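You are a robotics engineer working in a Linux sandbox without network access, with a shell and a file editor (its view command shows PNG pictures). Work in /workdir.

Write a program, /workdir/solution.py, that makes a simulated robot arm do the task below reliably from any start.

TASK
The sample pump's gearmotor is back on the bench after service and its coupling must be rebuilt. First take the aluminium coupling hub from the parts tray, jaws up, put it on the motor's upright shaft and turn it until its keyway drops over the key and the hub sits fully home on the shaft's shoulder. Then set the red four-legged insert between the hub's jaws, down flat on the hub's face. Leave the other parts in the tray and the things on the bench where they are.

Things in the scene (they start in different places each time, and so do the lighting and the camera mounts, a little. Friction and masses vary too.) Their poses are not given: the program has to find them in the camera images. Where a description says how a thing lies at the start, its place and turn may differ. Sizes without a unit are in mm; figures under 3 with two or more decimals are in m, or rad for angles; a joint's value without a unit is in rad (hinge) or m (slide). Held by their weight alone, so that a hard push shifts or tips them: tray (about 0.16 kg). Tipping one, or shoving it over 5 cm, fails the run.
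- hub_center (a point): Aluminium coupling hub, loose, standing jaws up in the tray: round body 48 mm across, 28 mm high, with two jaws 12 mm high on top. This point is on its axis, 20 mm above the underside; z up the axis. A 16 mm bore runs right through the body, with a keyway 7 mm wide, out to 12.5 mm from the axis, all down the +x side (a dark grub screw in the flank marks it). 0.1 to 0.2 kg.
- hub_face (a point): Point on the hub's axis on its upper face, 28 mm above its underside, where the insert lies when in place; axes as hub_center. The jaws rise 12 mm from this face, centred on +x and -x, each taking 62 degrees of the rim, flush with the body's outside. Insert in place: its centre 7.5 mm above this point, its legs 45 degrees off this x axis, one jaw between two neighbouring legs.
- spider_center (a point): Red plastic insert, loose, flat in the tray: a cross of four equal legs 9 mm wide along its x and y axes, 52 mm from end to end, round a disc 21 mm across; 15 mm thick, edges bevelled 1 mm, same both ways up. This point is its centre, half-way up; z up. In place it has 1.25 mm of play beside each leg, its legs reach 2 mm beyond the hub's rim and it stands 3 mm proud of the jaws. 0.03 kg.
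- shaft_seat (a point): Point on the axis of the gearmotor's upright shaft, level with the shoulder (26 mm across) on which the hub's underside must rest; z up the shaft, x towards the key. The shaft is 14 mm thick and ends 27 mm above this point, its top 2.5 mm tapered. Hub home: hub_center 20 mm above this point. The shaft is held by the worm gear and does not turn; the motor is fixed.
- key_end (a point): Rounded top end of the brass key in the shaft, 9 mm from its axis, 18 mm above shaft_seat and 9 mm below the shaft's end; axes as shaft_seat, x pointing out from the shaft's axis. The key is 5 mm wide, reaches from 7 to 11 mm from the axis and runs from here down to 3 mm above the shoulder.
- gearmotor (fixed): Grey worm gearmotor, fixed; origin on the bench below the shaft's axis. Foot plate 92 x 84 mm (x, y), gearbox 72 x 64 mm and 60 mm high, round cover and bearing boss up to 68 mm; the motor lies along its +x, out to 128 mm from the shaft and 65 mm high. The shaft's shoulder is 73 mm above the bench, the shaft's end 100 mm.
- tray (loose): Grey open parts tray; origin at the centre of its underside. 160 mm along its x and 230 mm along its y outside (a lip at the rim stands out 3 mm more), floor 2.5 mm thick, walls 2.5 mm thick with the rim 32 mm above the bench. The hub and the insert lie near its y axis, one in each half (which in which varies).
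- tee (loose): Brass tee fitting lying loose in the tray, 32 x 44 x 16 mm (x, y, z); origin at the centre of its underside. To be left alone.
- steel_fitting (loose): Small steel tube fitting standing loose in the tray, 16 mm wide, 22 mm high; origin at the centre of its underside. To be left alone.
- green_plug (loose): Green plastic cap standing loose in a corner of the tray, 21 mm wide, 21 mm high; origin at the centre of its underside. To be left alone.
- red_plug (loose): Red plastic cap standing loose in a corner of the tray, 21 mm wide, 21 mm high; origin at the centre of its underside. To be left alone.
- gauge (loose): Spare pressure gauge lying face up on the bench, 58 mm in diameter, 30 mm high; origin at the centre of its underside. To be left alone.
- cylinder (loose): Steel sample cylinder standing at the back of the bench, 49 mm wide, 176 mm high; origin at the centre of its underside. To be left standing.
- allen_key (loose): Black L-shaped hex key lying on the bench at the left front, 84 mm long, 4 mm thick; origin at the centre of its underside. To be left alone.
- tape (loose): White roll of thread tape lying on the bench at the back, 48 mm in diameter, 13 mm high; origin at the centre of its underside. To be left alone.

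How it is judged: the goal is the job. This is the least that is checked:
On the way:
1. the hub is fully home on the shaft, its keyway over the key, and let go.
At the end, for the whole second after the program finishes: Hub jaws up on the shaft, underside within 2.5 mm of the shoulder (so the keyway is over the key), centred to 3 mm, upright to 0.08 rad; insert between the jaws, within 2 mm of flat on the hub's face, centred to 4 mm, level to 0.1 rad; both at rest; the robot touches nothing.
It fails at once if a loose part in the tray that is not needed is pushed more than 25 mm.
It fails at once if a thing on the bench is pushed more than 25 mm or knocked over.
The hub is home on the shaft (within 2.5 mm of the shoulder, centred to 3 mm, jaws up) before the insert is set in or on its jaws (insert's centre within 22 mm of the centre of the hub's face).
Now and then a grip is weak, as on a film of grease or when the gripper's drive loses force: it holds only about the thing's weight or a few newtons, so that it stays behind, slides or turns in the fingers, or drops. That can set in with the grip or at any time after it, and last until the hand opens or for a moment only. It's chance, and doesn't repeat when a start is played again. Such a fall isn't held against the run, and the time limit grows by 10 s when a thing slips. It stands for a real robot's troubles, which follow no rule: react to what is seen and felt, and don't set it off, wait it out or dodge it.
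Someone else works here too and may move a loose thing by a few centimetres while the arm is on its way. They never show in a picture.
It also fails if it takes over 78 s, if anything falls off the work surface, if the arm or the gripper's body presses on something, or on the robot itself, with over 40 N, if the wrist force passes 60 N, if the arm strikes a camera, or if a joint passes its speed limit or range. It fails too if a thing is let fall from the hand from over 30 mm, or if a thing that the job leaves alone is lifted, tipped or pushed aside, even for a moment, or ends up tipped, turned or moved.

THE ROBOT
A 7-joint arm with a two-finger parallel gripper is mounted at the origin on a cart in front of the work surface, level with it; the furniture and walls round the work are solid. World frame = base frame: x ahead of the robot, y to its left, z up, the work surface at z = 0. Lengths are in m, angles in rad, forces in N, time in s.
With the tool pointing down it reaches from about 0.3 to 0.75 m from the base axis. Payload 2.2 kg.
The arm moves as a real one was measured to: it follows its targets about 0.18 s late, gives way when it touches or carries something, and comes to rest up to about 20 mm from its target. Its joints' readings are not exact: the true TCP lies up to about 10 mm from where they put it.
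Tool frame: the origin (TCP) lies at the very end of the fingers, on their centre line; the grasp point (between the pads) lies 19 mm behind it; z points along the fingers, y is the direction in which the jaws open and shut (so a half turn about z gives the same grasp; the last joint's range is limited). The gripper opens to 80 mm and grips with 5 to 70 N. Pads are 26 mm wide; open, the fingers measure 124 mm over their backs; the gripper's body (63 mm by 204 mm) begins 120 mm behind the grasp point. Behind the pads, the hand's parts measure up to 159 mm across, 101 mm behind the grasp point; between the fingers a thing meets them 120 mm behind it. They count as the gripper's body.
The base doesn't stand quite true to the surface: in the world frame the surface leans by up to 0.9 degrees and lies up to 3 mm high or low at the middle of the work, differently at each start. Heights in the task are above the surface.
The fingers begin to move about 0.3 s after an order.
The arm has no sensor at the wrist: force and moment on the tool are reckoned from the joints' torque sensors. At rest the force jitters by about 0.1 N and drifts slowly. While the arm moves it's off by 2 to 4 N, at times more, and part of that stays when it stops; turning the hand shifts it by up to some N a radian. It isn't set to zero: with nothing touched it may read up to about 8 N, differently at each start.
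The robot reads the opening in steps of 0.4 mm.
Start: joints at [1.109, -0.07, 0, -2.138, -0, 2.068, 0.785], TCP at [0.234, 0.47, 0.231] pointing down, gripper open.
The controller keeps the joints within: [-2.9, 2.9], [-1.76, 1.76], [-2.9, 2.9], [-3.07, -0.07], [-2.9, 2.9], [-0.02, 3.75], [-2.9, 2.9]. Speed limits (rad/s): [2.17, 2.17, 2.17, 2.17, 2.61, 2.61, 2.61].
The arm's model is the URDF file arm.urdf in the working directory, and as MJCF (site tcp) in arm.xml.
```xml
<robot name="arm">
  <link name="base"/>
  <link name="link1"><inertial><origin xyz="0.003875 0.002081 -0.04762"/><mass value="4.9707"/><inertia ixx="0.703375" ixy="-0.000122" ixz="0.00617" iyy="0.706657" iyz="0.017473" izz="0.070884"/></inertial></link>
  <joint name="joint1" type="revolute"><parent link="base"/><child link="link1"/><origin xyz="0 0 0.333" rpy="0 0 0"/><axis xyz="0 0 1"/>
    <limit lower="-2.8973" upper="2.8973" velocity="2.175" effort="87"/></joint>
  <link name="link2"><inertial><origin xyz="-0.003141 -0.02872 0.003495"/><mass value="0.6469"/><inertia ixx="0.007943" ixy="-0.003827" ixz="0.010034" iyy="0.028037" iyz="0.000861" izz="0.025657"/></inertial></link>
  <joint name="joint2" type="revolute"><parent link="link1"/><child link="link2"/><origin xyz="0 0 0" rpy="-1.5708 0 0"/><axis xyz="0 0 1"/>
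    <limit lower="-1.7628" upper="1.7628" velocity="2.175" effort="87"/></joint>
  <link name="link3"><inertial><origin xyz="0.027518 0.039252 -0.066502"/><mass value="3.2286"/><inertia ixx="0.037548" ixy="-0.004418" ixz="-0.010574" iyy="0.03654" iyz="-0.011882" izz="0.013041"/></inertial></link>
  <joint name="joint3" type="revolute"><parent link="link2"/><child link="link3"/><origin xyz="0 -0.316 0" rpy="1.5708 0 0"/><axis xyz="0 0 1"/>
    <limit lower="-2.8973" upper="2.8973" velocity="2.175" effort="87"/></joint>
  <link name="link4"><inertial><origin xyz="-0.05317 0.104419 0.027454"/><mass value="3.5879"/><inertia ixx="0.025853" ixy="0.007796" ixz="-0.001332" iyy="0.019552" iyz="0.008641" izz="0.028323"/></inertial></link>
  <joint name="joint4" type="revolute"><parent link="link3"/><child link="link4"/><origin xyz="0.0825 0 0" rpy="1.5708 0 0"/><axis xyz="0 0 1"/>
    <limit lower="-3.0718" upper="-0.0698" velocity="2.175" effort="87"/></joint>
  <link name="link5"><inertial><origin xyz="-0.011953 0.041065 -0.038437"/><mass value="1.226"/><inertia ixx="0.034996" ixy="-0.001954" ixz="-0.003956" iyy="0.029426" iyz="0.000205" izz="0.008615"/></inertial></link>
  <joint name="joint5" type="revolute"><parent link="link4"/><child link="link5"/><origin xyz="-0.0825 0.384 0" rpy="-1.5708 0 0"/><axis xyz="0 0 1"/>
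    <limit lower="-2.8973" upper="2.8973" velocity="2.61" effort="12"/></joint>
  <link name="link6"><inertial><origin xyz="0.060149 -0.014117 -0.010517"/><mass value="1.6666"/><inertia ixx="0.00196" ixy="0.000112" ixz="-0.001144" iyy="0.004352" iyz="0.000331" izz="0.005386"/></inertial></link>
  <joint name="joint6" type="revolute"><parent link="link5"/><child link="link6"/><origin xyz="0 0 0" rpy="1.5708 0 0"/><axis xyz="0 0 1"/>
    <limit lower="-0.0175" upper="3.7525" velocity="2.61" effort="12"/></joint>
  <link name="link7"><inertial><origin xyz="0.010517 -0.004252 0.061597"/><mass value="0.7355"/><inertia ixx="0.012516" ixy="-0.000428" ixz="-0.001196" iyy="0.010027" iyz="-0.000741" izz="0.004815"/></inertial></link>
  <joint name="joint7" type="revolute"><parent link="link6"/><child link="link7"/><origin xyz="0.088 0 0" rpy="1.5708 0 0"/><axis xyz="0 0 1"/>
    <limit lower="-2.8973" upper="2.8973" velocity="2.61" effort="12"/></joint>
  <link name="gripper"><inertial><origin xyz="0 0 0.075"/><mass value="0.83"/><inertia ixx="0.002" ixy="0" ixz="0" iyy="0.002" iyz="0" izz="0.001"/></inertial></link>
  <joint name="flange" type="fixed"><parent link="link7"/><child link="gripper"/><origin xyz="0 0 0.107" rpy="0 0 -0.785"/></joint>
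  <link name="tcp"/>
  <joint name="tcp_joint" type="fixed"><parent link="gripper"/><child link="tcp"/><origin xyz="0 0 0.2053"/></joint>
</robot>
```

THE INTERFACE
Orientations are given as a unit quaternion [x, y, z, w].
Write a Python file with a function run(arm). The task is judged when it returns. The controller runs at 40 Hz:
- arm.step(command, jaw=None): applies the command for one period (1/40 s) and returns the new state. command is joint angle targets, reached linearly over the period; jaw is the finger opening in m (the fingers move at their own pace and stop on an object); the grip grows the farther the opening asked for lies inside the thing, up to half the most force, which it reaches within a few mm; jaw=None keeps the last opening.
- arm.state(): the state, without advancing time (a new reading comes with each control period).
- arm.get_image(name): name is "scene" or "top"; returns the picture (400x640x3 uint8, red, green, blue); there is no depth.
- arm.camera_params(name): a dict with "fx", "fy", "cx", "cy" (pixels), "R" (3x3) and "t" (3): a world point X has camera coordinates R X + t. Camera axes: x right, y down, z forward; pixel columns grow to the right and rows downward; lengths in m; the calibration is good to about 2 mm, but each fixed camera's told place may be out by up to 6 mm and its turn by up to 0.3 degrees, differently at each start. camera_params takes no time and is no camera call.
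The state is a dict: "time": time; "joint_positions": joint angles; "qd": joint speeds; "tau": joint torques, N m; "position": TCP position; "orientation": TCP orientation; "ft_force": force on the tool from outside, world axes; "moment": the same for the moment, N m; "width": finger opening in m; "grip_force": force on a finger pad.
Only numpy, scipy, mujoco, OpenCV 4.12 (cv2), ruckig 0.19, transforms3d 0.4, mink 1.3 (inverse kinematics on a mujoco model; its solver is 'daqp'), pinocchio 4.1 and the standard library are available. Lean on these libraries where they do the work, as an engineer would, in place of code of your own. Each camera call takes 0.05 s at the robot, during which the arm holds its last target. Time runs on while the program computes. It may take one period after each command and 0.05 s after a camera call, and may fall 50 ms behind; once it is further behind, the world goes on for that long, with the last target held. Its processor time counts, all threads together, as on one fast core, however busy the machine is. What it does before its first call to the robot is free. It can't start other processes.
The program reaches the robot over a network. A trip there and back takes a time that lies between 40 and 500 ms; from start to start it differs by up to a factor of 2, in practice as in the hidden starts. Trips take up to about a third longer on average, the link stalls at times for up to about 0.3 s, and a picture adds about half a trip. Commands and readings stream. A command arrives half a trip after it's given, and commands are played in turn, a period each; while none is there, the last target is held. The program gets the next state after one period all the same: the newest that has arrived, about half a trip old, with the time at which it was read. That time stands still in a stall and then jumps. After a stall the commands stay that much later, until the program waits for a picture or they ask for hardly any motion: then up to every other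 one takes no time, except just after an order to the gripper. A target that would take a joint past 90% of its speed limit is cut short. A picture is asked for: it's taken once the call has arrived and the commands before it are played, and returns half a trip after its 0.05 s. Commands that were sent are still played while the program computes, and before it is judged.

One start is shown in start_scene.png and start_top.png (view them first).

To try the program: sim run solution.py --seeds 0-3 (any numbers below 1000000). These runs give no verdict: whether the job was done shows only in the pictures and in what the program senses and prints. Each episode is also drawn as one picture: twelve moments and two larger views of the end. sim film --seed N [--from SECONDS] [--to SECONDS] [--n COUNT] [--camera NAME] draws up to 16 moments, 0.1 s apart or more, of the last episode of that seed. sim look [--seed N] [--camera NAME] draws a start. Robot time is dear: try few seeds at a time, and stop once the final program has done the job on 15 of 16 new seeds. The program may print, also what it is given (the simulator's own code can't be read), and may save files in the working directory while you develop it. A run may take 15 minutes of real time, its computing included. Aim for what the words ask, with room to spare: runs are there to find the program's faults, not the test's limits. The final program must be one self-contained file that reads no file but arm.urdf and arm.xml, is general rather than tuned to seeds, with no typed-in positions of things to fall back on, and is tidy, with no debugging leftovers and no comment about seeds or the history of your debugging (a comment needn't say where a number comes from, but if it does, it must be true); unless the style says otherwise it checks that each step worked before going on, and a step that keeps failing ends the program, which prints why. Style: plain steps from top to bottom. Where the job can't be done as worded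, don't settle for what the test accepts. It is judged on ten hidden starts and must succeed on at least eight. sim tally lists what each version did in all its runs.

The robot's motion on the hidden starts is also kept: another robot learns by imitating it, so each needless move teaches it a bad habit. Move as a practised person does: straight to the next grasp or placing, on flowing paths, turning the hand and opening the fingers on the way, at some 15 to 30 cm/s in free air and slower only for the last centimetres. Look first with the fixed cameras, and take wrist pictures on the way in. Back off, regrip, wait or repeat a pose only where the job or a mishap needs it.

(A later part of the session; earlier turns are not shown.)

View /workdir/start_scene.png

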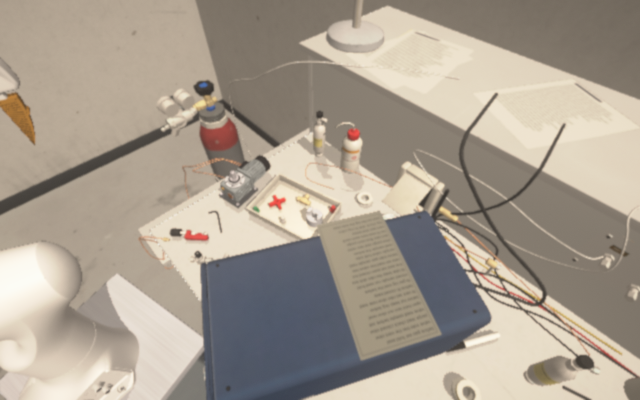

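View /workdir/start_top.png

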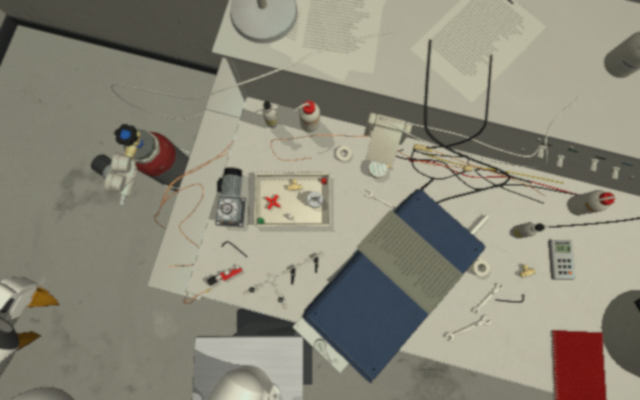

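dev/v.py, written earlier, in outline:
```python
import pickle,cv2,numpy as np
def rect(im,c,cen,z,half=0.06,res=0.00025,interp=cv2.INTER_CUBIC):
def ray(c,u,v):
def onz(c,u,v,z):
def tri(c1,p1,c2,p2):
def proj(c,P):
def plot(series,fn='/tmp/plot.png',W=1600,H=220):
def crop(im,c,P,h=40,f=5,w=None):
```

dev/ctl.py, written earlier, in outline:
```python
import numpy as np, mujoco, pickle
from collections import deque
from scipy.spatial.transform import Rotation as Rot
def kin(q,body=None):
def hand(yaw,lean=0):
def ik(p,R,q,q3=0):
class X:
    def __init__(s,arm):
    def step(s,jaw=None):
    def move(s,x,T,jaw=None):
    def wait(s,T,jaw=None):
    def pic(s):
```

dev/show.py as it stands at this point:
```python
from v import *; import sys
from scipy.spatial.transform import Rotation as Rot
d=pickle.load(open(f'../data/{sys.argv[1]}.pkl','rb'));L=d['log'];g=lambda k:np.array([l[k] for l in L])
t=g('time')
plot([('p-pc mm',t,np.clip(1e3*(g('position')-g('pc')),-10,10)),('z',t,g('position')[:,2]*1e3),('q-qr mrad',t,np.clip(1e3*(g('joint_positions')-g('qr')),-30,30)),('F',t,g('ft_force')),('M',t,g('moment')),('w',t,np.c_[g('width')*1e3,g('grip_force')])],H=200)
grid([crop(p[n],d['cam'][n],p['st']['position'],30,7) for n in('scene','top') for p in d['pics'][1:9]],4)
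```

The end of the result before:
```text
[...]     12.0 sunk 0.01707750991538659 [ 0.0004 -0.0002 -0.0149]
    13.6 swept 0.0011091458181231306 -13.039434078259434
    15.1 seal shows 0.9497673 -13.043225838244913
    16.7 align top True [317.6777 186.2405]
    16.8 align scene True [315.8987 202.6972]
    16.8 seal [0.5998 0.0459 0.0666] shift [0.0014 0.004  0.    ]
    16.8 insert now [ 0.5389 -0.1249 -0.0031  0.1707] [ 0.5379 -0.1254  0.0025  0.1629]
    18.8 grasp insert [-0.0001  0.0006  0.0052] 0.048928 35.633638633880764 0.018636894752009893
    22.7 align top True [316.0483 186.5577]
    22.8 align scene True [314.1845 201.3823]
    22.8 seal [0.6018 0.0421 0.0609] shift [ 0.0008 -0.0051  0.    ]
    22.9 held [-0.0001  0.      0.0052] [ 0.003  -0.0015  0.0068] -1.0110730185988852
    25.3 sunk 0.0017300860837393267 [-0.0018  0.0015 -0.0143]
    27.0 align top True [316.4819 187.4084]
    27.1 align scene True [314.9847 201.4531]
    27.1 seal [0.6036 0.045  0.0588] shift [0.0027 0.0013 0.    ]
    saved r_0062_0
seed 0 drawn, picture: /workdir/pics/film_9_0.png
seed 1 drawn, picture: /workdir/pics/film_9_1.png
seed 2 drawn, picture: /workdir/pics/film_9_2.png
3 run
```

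```bash
cd /workdir/dev; cat > show.py <<'E'
from v import *; import sys
from scipy.spatial.transform import Rotation as Rot
import ctl
d=pickle.load(open(f'../data/{sys.argv[1]}.pkl','rb'));L=d['log']
if len(sys.argv)>2: L=[l for l in L if float(sys.argv[2])<=l['time']<=float(sys.argv[3])]
g=lambda k:np.array([l[k] for l in L]);t=g('time');pc=np.array([ctl.kin(q)[0] for q in g('qr')]);P=g('position')
sp=np.linalg.norm(np.diff(P,axis=0,prepend=P[:1]),axis=1)/np.maximum(np.diff(t,prepend=t[0]),.025)
R=Rot.from_quat(g('orientation')).as_matrix()
plot([('p-pc mm',t,np.clip(1e3*(P-pc),-10,10)),('z, speed',t,np.c_[P[:,2]*1e3,sp*1e3]),('yaw,ref,tilt*5',t,np.degrees(np.c_[np.unwrap(np.arctan2(R[:,1,0],R[:,0,0])),g('pose')[:,3],5*np.arccos(-R[:,2,2])])),('F',t,g('ft_force')),('Mz',t,g('moment')[:,2]),('w',t,np.c_[g('width')*1e3,g('grip_force')])],H=200)
E
cat > pics.py <<'E'
from v import *; import sys
T=[]
for f in sys.argv[1:]:
    d=pickle.load(open(f'../data/{f}.pkl','rb'))
    for n in('scene','top'):
        r=[crop(p['im'],d['cam'][n],p['st']['position']-[0,0,.02],32,5) for p in d['pics'][2:] if p['name']==n][:6];T+=r+[r[0]*0]*(6-len(r))
grid(T,6)
E
python show.py r_f71b_0; python pics.py r_f71b_0 r_dc74_0 r_0062_0
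```

View /tmp/a.png

View /tmp/plot.png

View /workdir/pics/film_9_0.png

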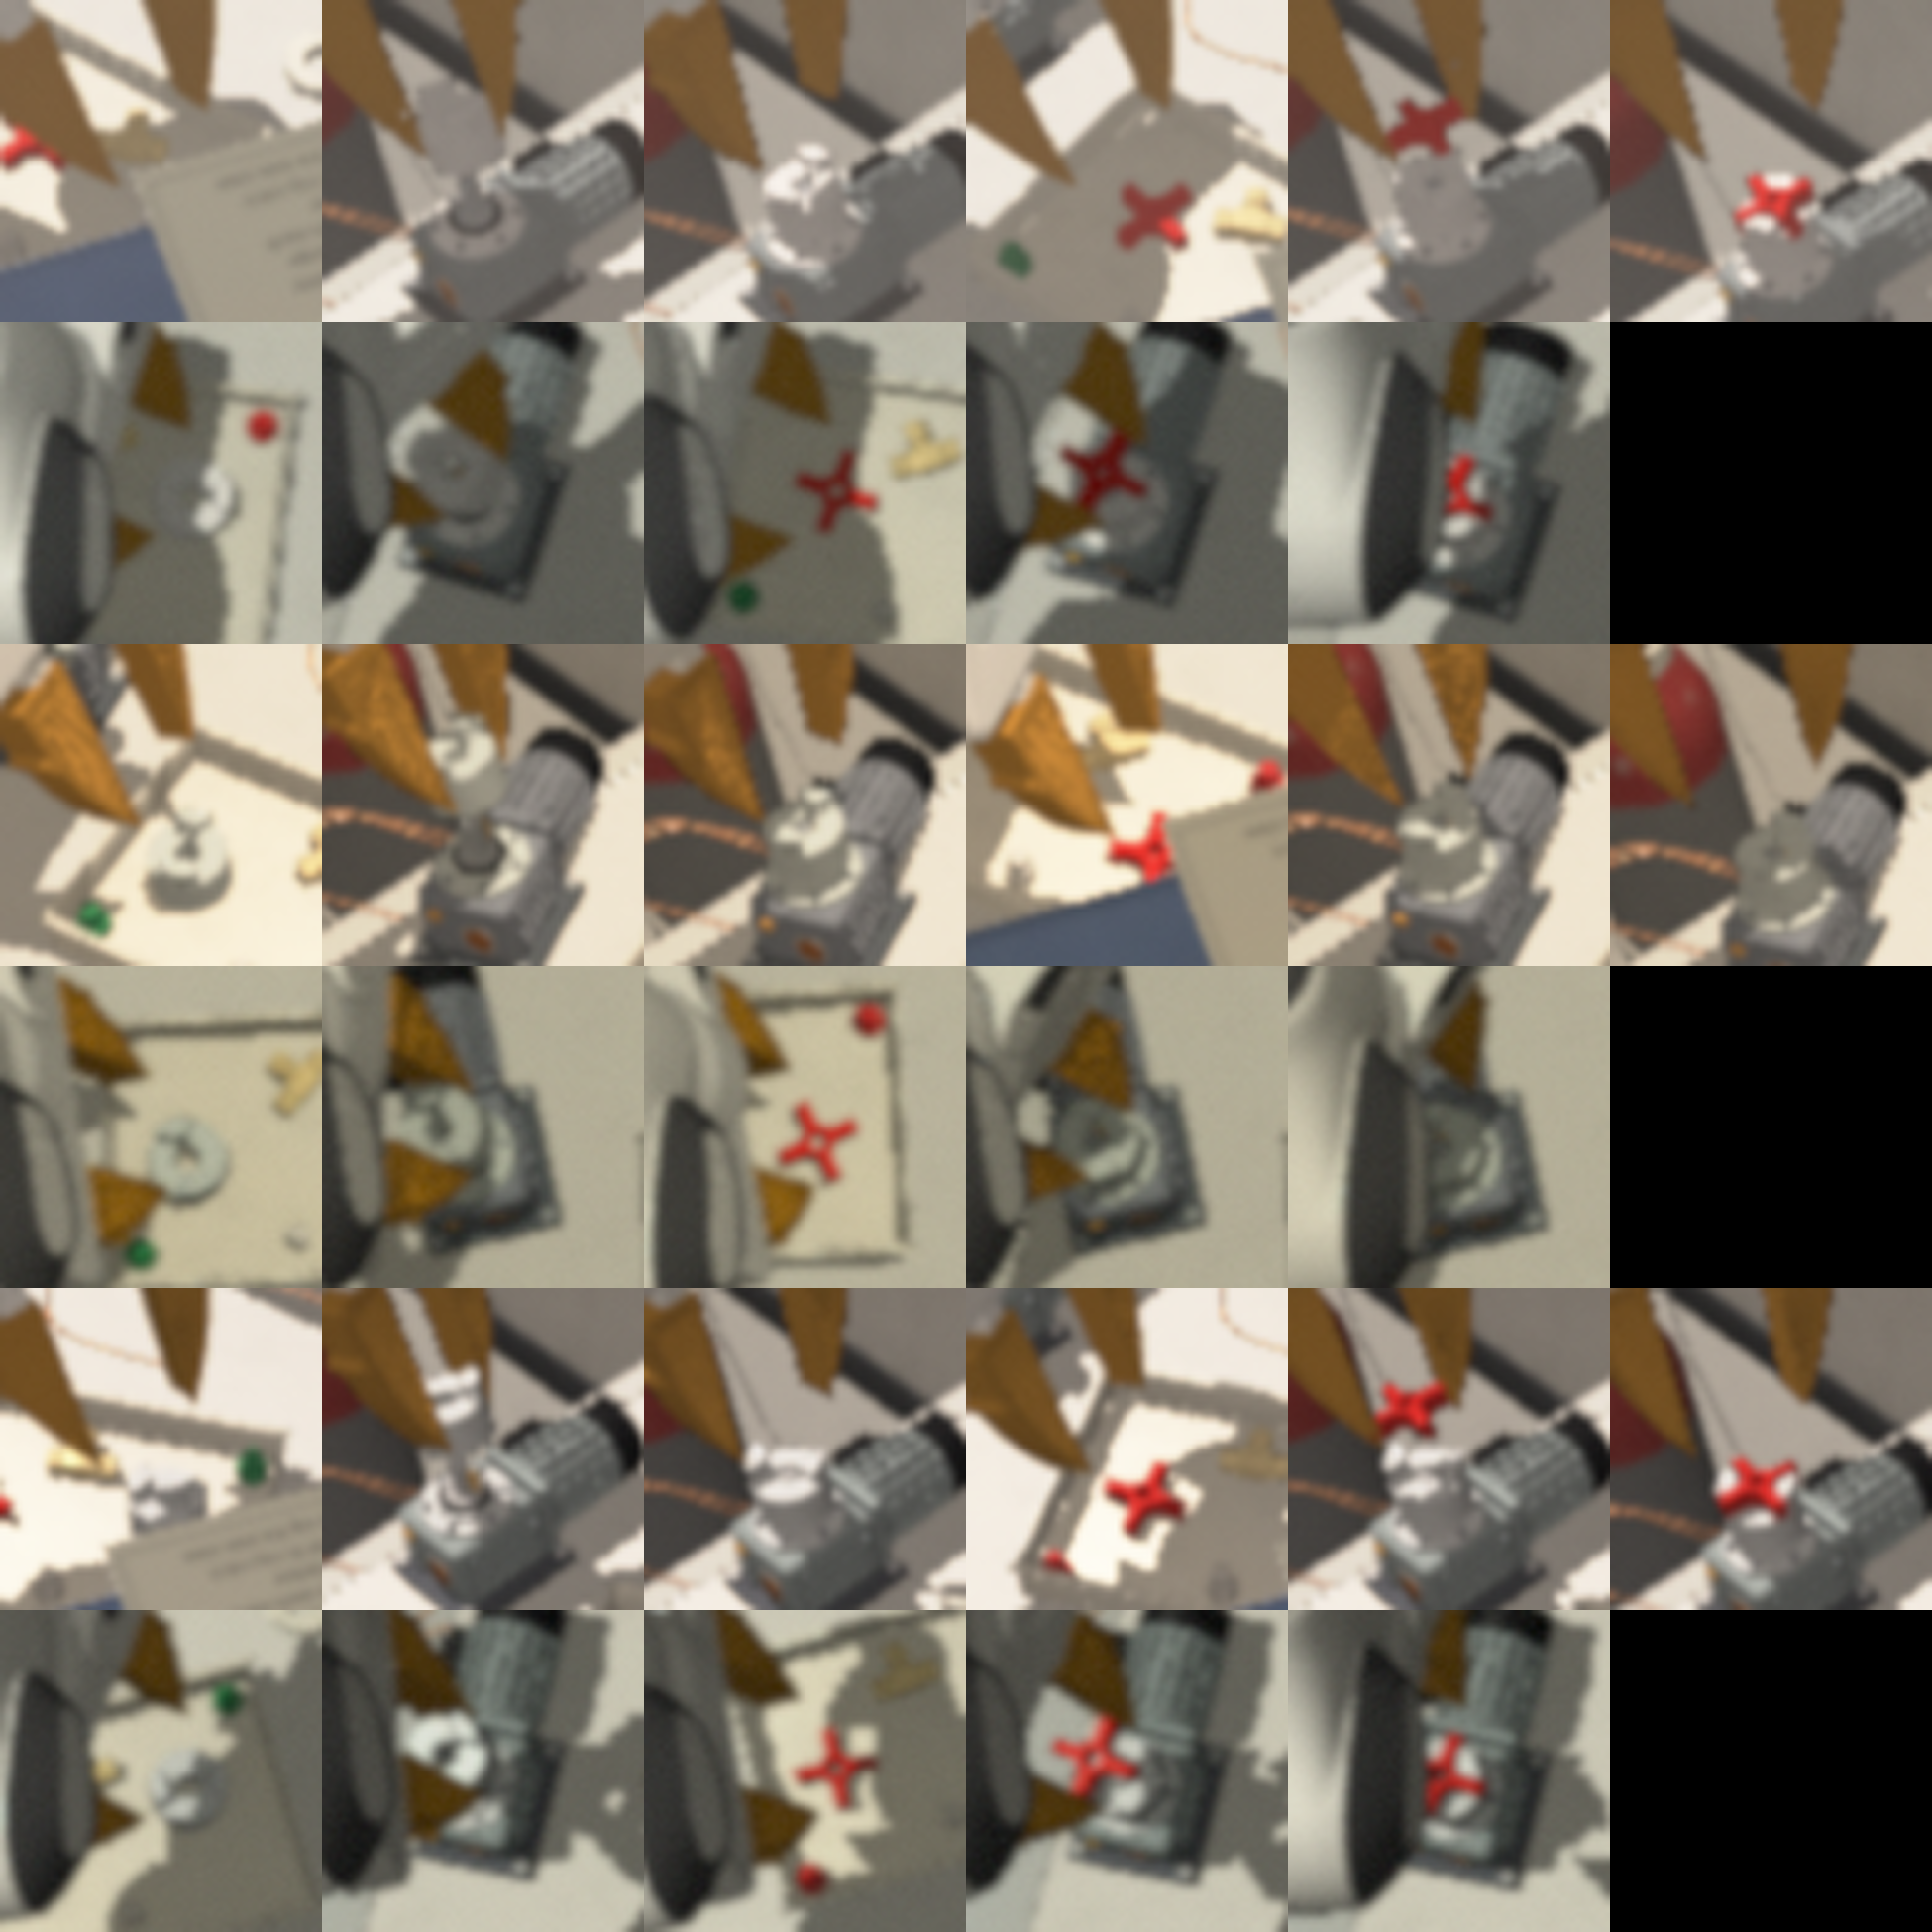

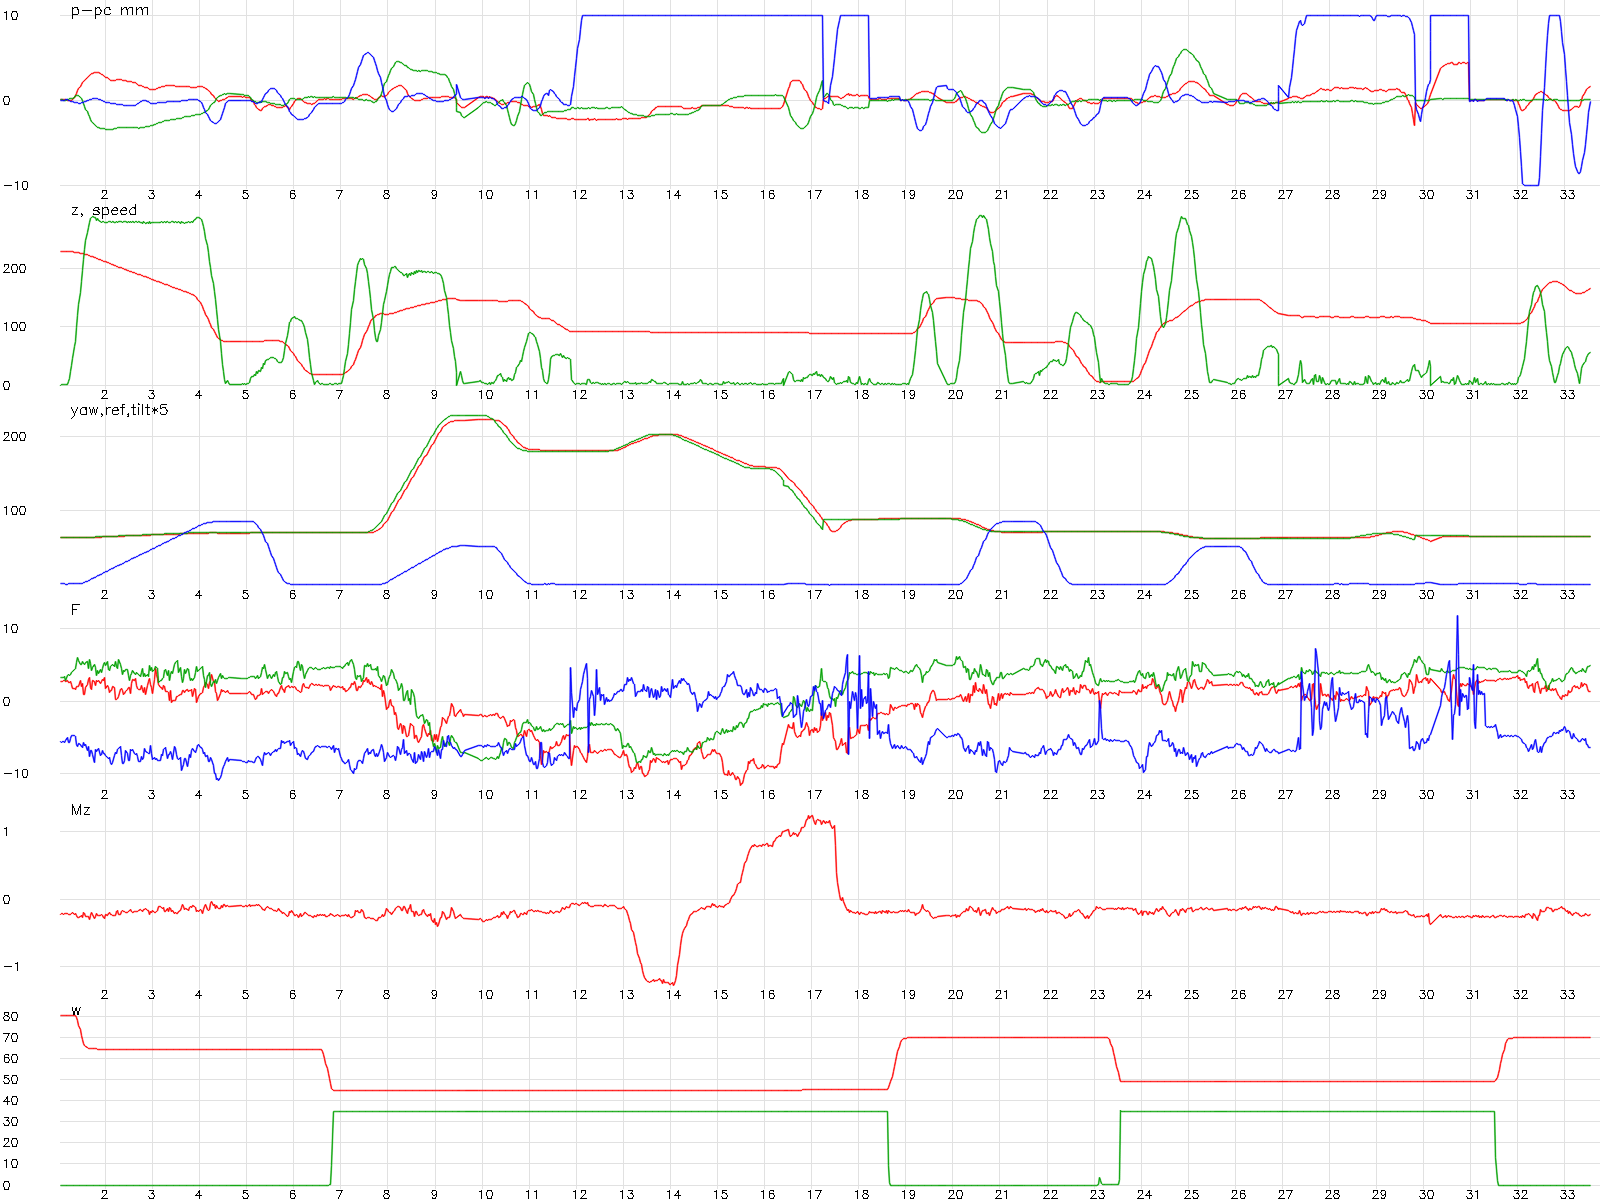

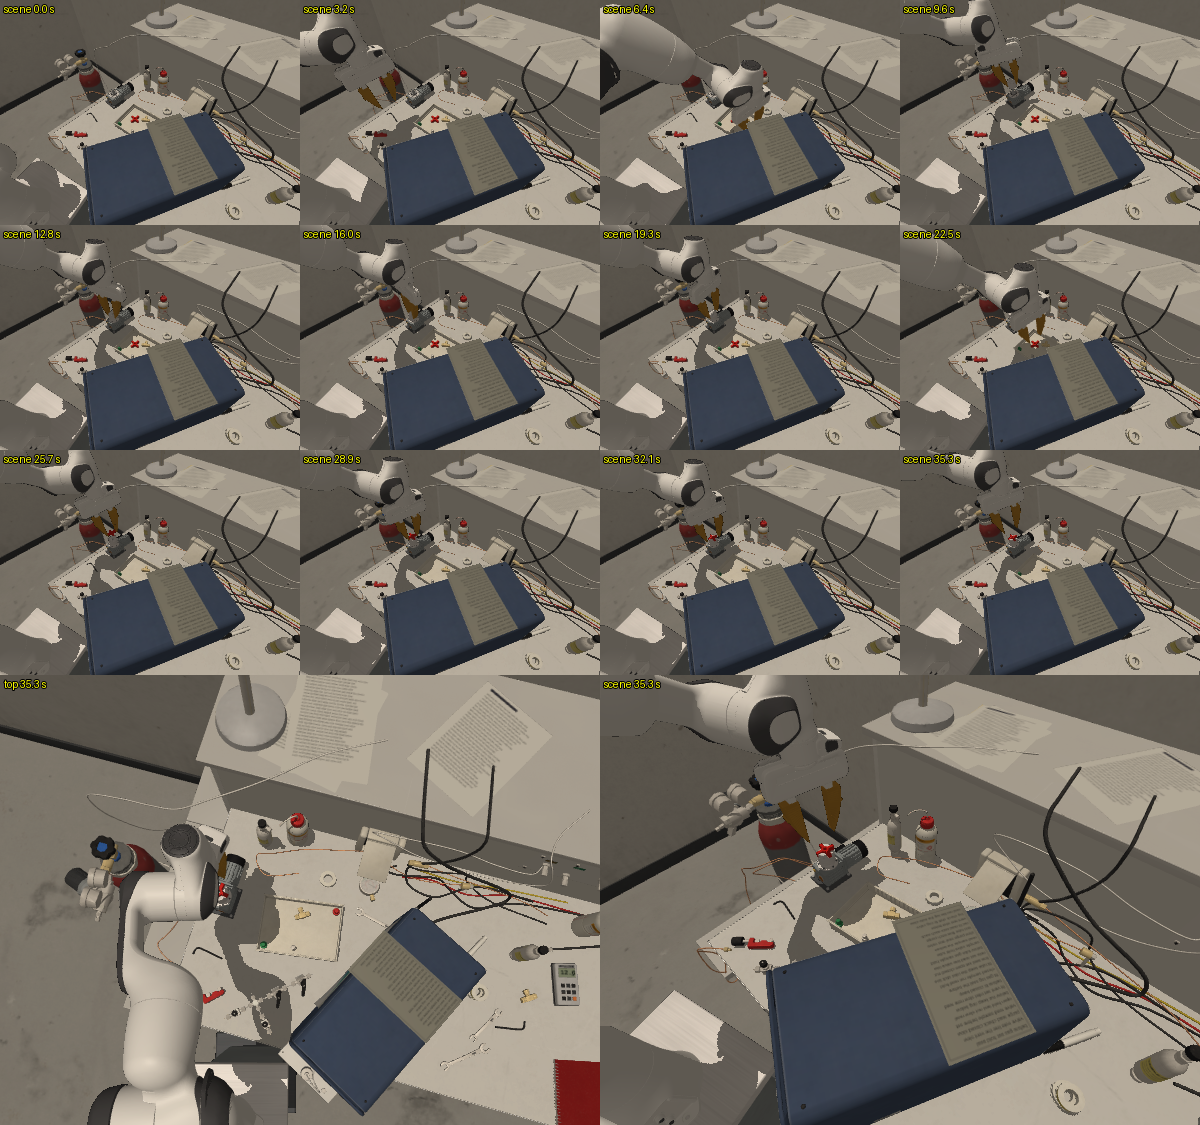

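```bash
cd /workdir; sim film --seed 1 --from 16.4 --to 19.4 --n 16; sim film --seed 1 --from 0 --to 0.1 --n 1 --camera top; python -c "
import cv2,glob
for f in sorted(glob.glob('pics/*')): print(f,cv2.imread(f).shape)"; cd dev; python show.py r_dc74_0 15 21; python - <<'E'
from v import *
for f in('r_f71b_0','r_dc74_0','r_0062_0'):
    d=pickle.load(open(f'../data/{f}.pkl','rb'));t=np.array([l['time'] for l in d['log']]);dt=np.diff(t);ks={p['k'] for p in d['pics']}
    print([(round(t[i],2),round(dt[i],3)) for i in np.where(abs(dt-.025)>.002)[0] if i+1 not in ks])
E
```

View /tmp/plot.png

```text
picture: /workdir/pics/part_0_1.png
picture: /workdir/pics/part_1_1.png
pics/film_5_0.png (1125, 1200, 3)
pics/film_6_0.png (1125, 1200, 3)
pics/film_9_0.png (1125, 1200, 3)
pics/film_9_1.png (1125, 1200, 3)
pics/film_9_2.png (1125, 1200, 3)
pics/look_1.png (400, 640, 3)
pics/look_2.png (400, 640, 3)
pics/part_0_1.png (900, 1200, 3)
pics/part_1_1.png (450, 1200, 3)
[(np.float64(9.43), np.float64(0.017)), (np.float64(9.45), np.float64(0.0)), (np.float64(9.45), np.float64(0.0)), (np.float64(9.45), np.float64(0.083)), (np.float64(16.38), np.float64(0.017)), (np.float64(16.4), np.float64(0.0)), (np.float64(16.4), np.float64(0.0)), (np.float64(16.4), np.float64(0.0)), (np.float64(16.4), np.float64(0.108)), (np.float64(26.91), np.float64(0.008)), (np.float64(26.92), np.float64(0.0)), (np.float64(26.92), np.float64(0.0)), (np.float64(26.92), np.float64(0.0)), (np.float64(26.92), np.float64(0.0)), (np.float64(26.92), np.float64(0.0)), (np.float64(26.92), np.float64(0.0)), (np.float64(26.92), np.float64(0.0)), (np.float64(26.92), np.float64(0.217)), (np.float64(30.13), np.float64(0.017)), (np.float64(30.15), np.float64(0.0)), (np.float64(30.15), np.float64(0.0)), (np.float64(30.15), np.float64(0.0)), (np.float64(30.15), np.float64(0.0)), (np.float64(30.15), np.float64(0.0)), (np.float64(30.15), np.float64(0.0)), (np.float64(30.15), np.float64(0.0)), (np.float64(30.15), np.float64(0.208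))]
[(np.float64(1.74), np.float64(0.017)), (np.float64(1.76), np.float64(0.033)), (np.float64(4.09), np.float64(0.017)), (np.float64(4.11), np.float64(0.033)), (np.float64(6.22), np.float64(0.017)), (np.float64(6.24), np.float64(0.033)), (np.float64(6.55), np.float64(0.017)), (np.float64(6.57), np.float64(0.033)), (np.float64(6.85), np.float64(0.017)), (np.float64(6.87), np.float64(0.033)), (np.float64(7.72), np.float64(0.017)), (np.float64(7.74), np.float64(0.033)), (np.float64(8.82), np.float64(0.017)), (np.float64(8.84), np.float64(0.033)), (np.float64(9.8), np.float64(0.017)), (np.float64(9.82), np.float64(0.033)), (np.float64(10.0), np.float64(0.017)), (np.float64(10.02), np.float64(0.033)), (np.float64(10.78), np.float64(0.017)), (np.float64(10.79), np.float64(0.033)), (np.float64(11.68), np.float64(0.017)), (np.float64(11.69), np.float64(0.033)), (np.float64(12.51), np.float64(0.033)), (np.float64(13.04), np.float64(0.017)), (np.float64(13.06), np.float64(0.033)), (np.float64(14.02), np.float64(0.017)), (np.float64(14.03), np.float64(0.033)), (np.float64(14.09), np.float64(0.017)), (np.float64(14.11), np.float64(0.033)), (np.float64(15.02), np.float64(0.017)), (np.float64(15.03), np.float64(0.033)), (np.float64(15.17), np.float64(0.017)), (np.float64(15.18), np.float64(0.033)), (np.float64(15.24), np.float64(0.017)), (np.float64(15.26), np.float64(0.033)), (np.float64(16.09), np.float64(0.017)), (np.float64(16.11), np.float64(0.033)), (np.float64(18.54), np.float64(0.017)), (np.float64(18.56), np.float64(0.033)), (np.float64(18.74), np.float64(0.017)), (np.float64(18.76), np.float64(0.033)), (np.float64(20.96), np.float64(0.017)), (np.float64(20.98), np.float64(0.033))]
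[(np.float64(18.96), np.float64(0.008)), (np.float64(18.97), np.float64(0.0)), (np.float64(18.97), np.float64(0.0)), (np.float64(18.97), np.float64(0.0)), (np.float64(18.97), np.float64(0.0)), (np.float64(18.97), np.float64(0.0)), (np.float64(18.97), np.float64(0.0)), (np.float64(18.97), np.float64(0.192)), (np.float64(24.23), np.float64(0.008)), (np.float64(24.24), np.float64(0.0)), (np.float64(24.24), np.float64(0.067))]
```

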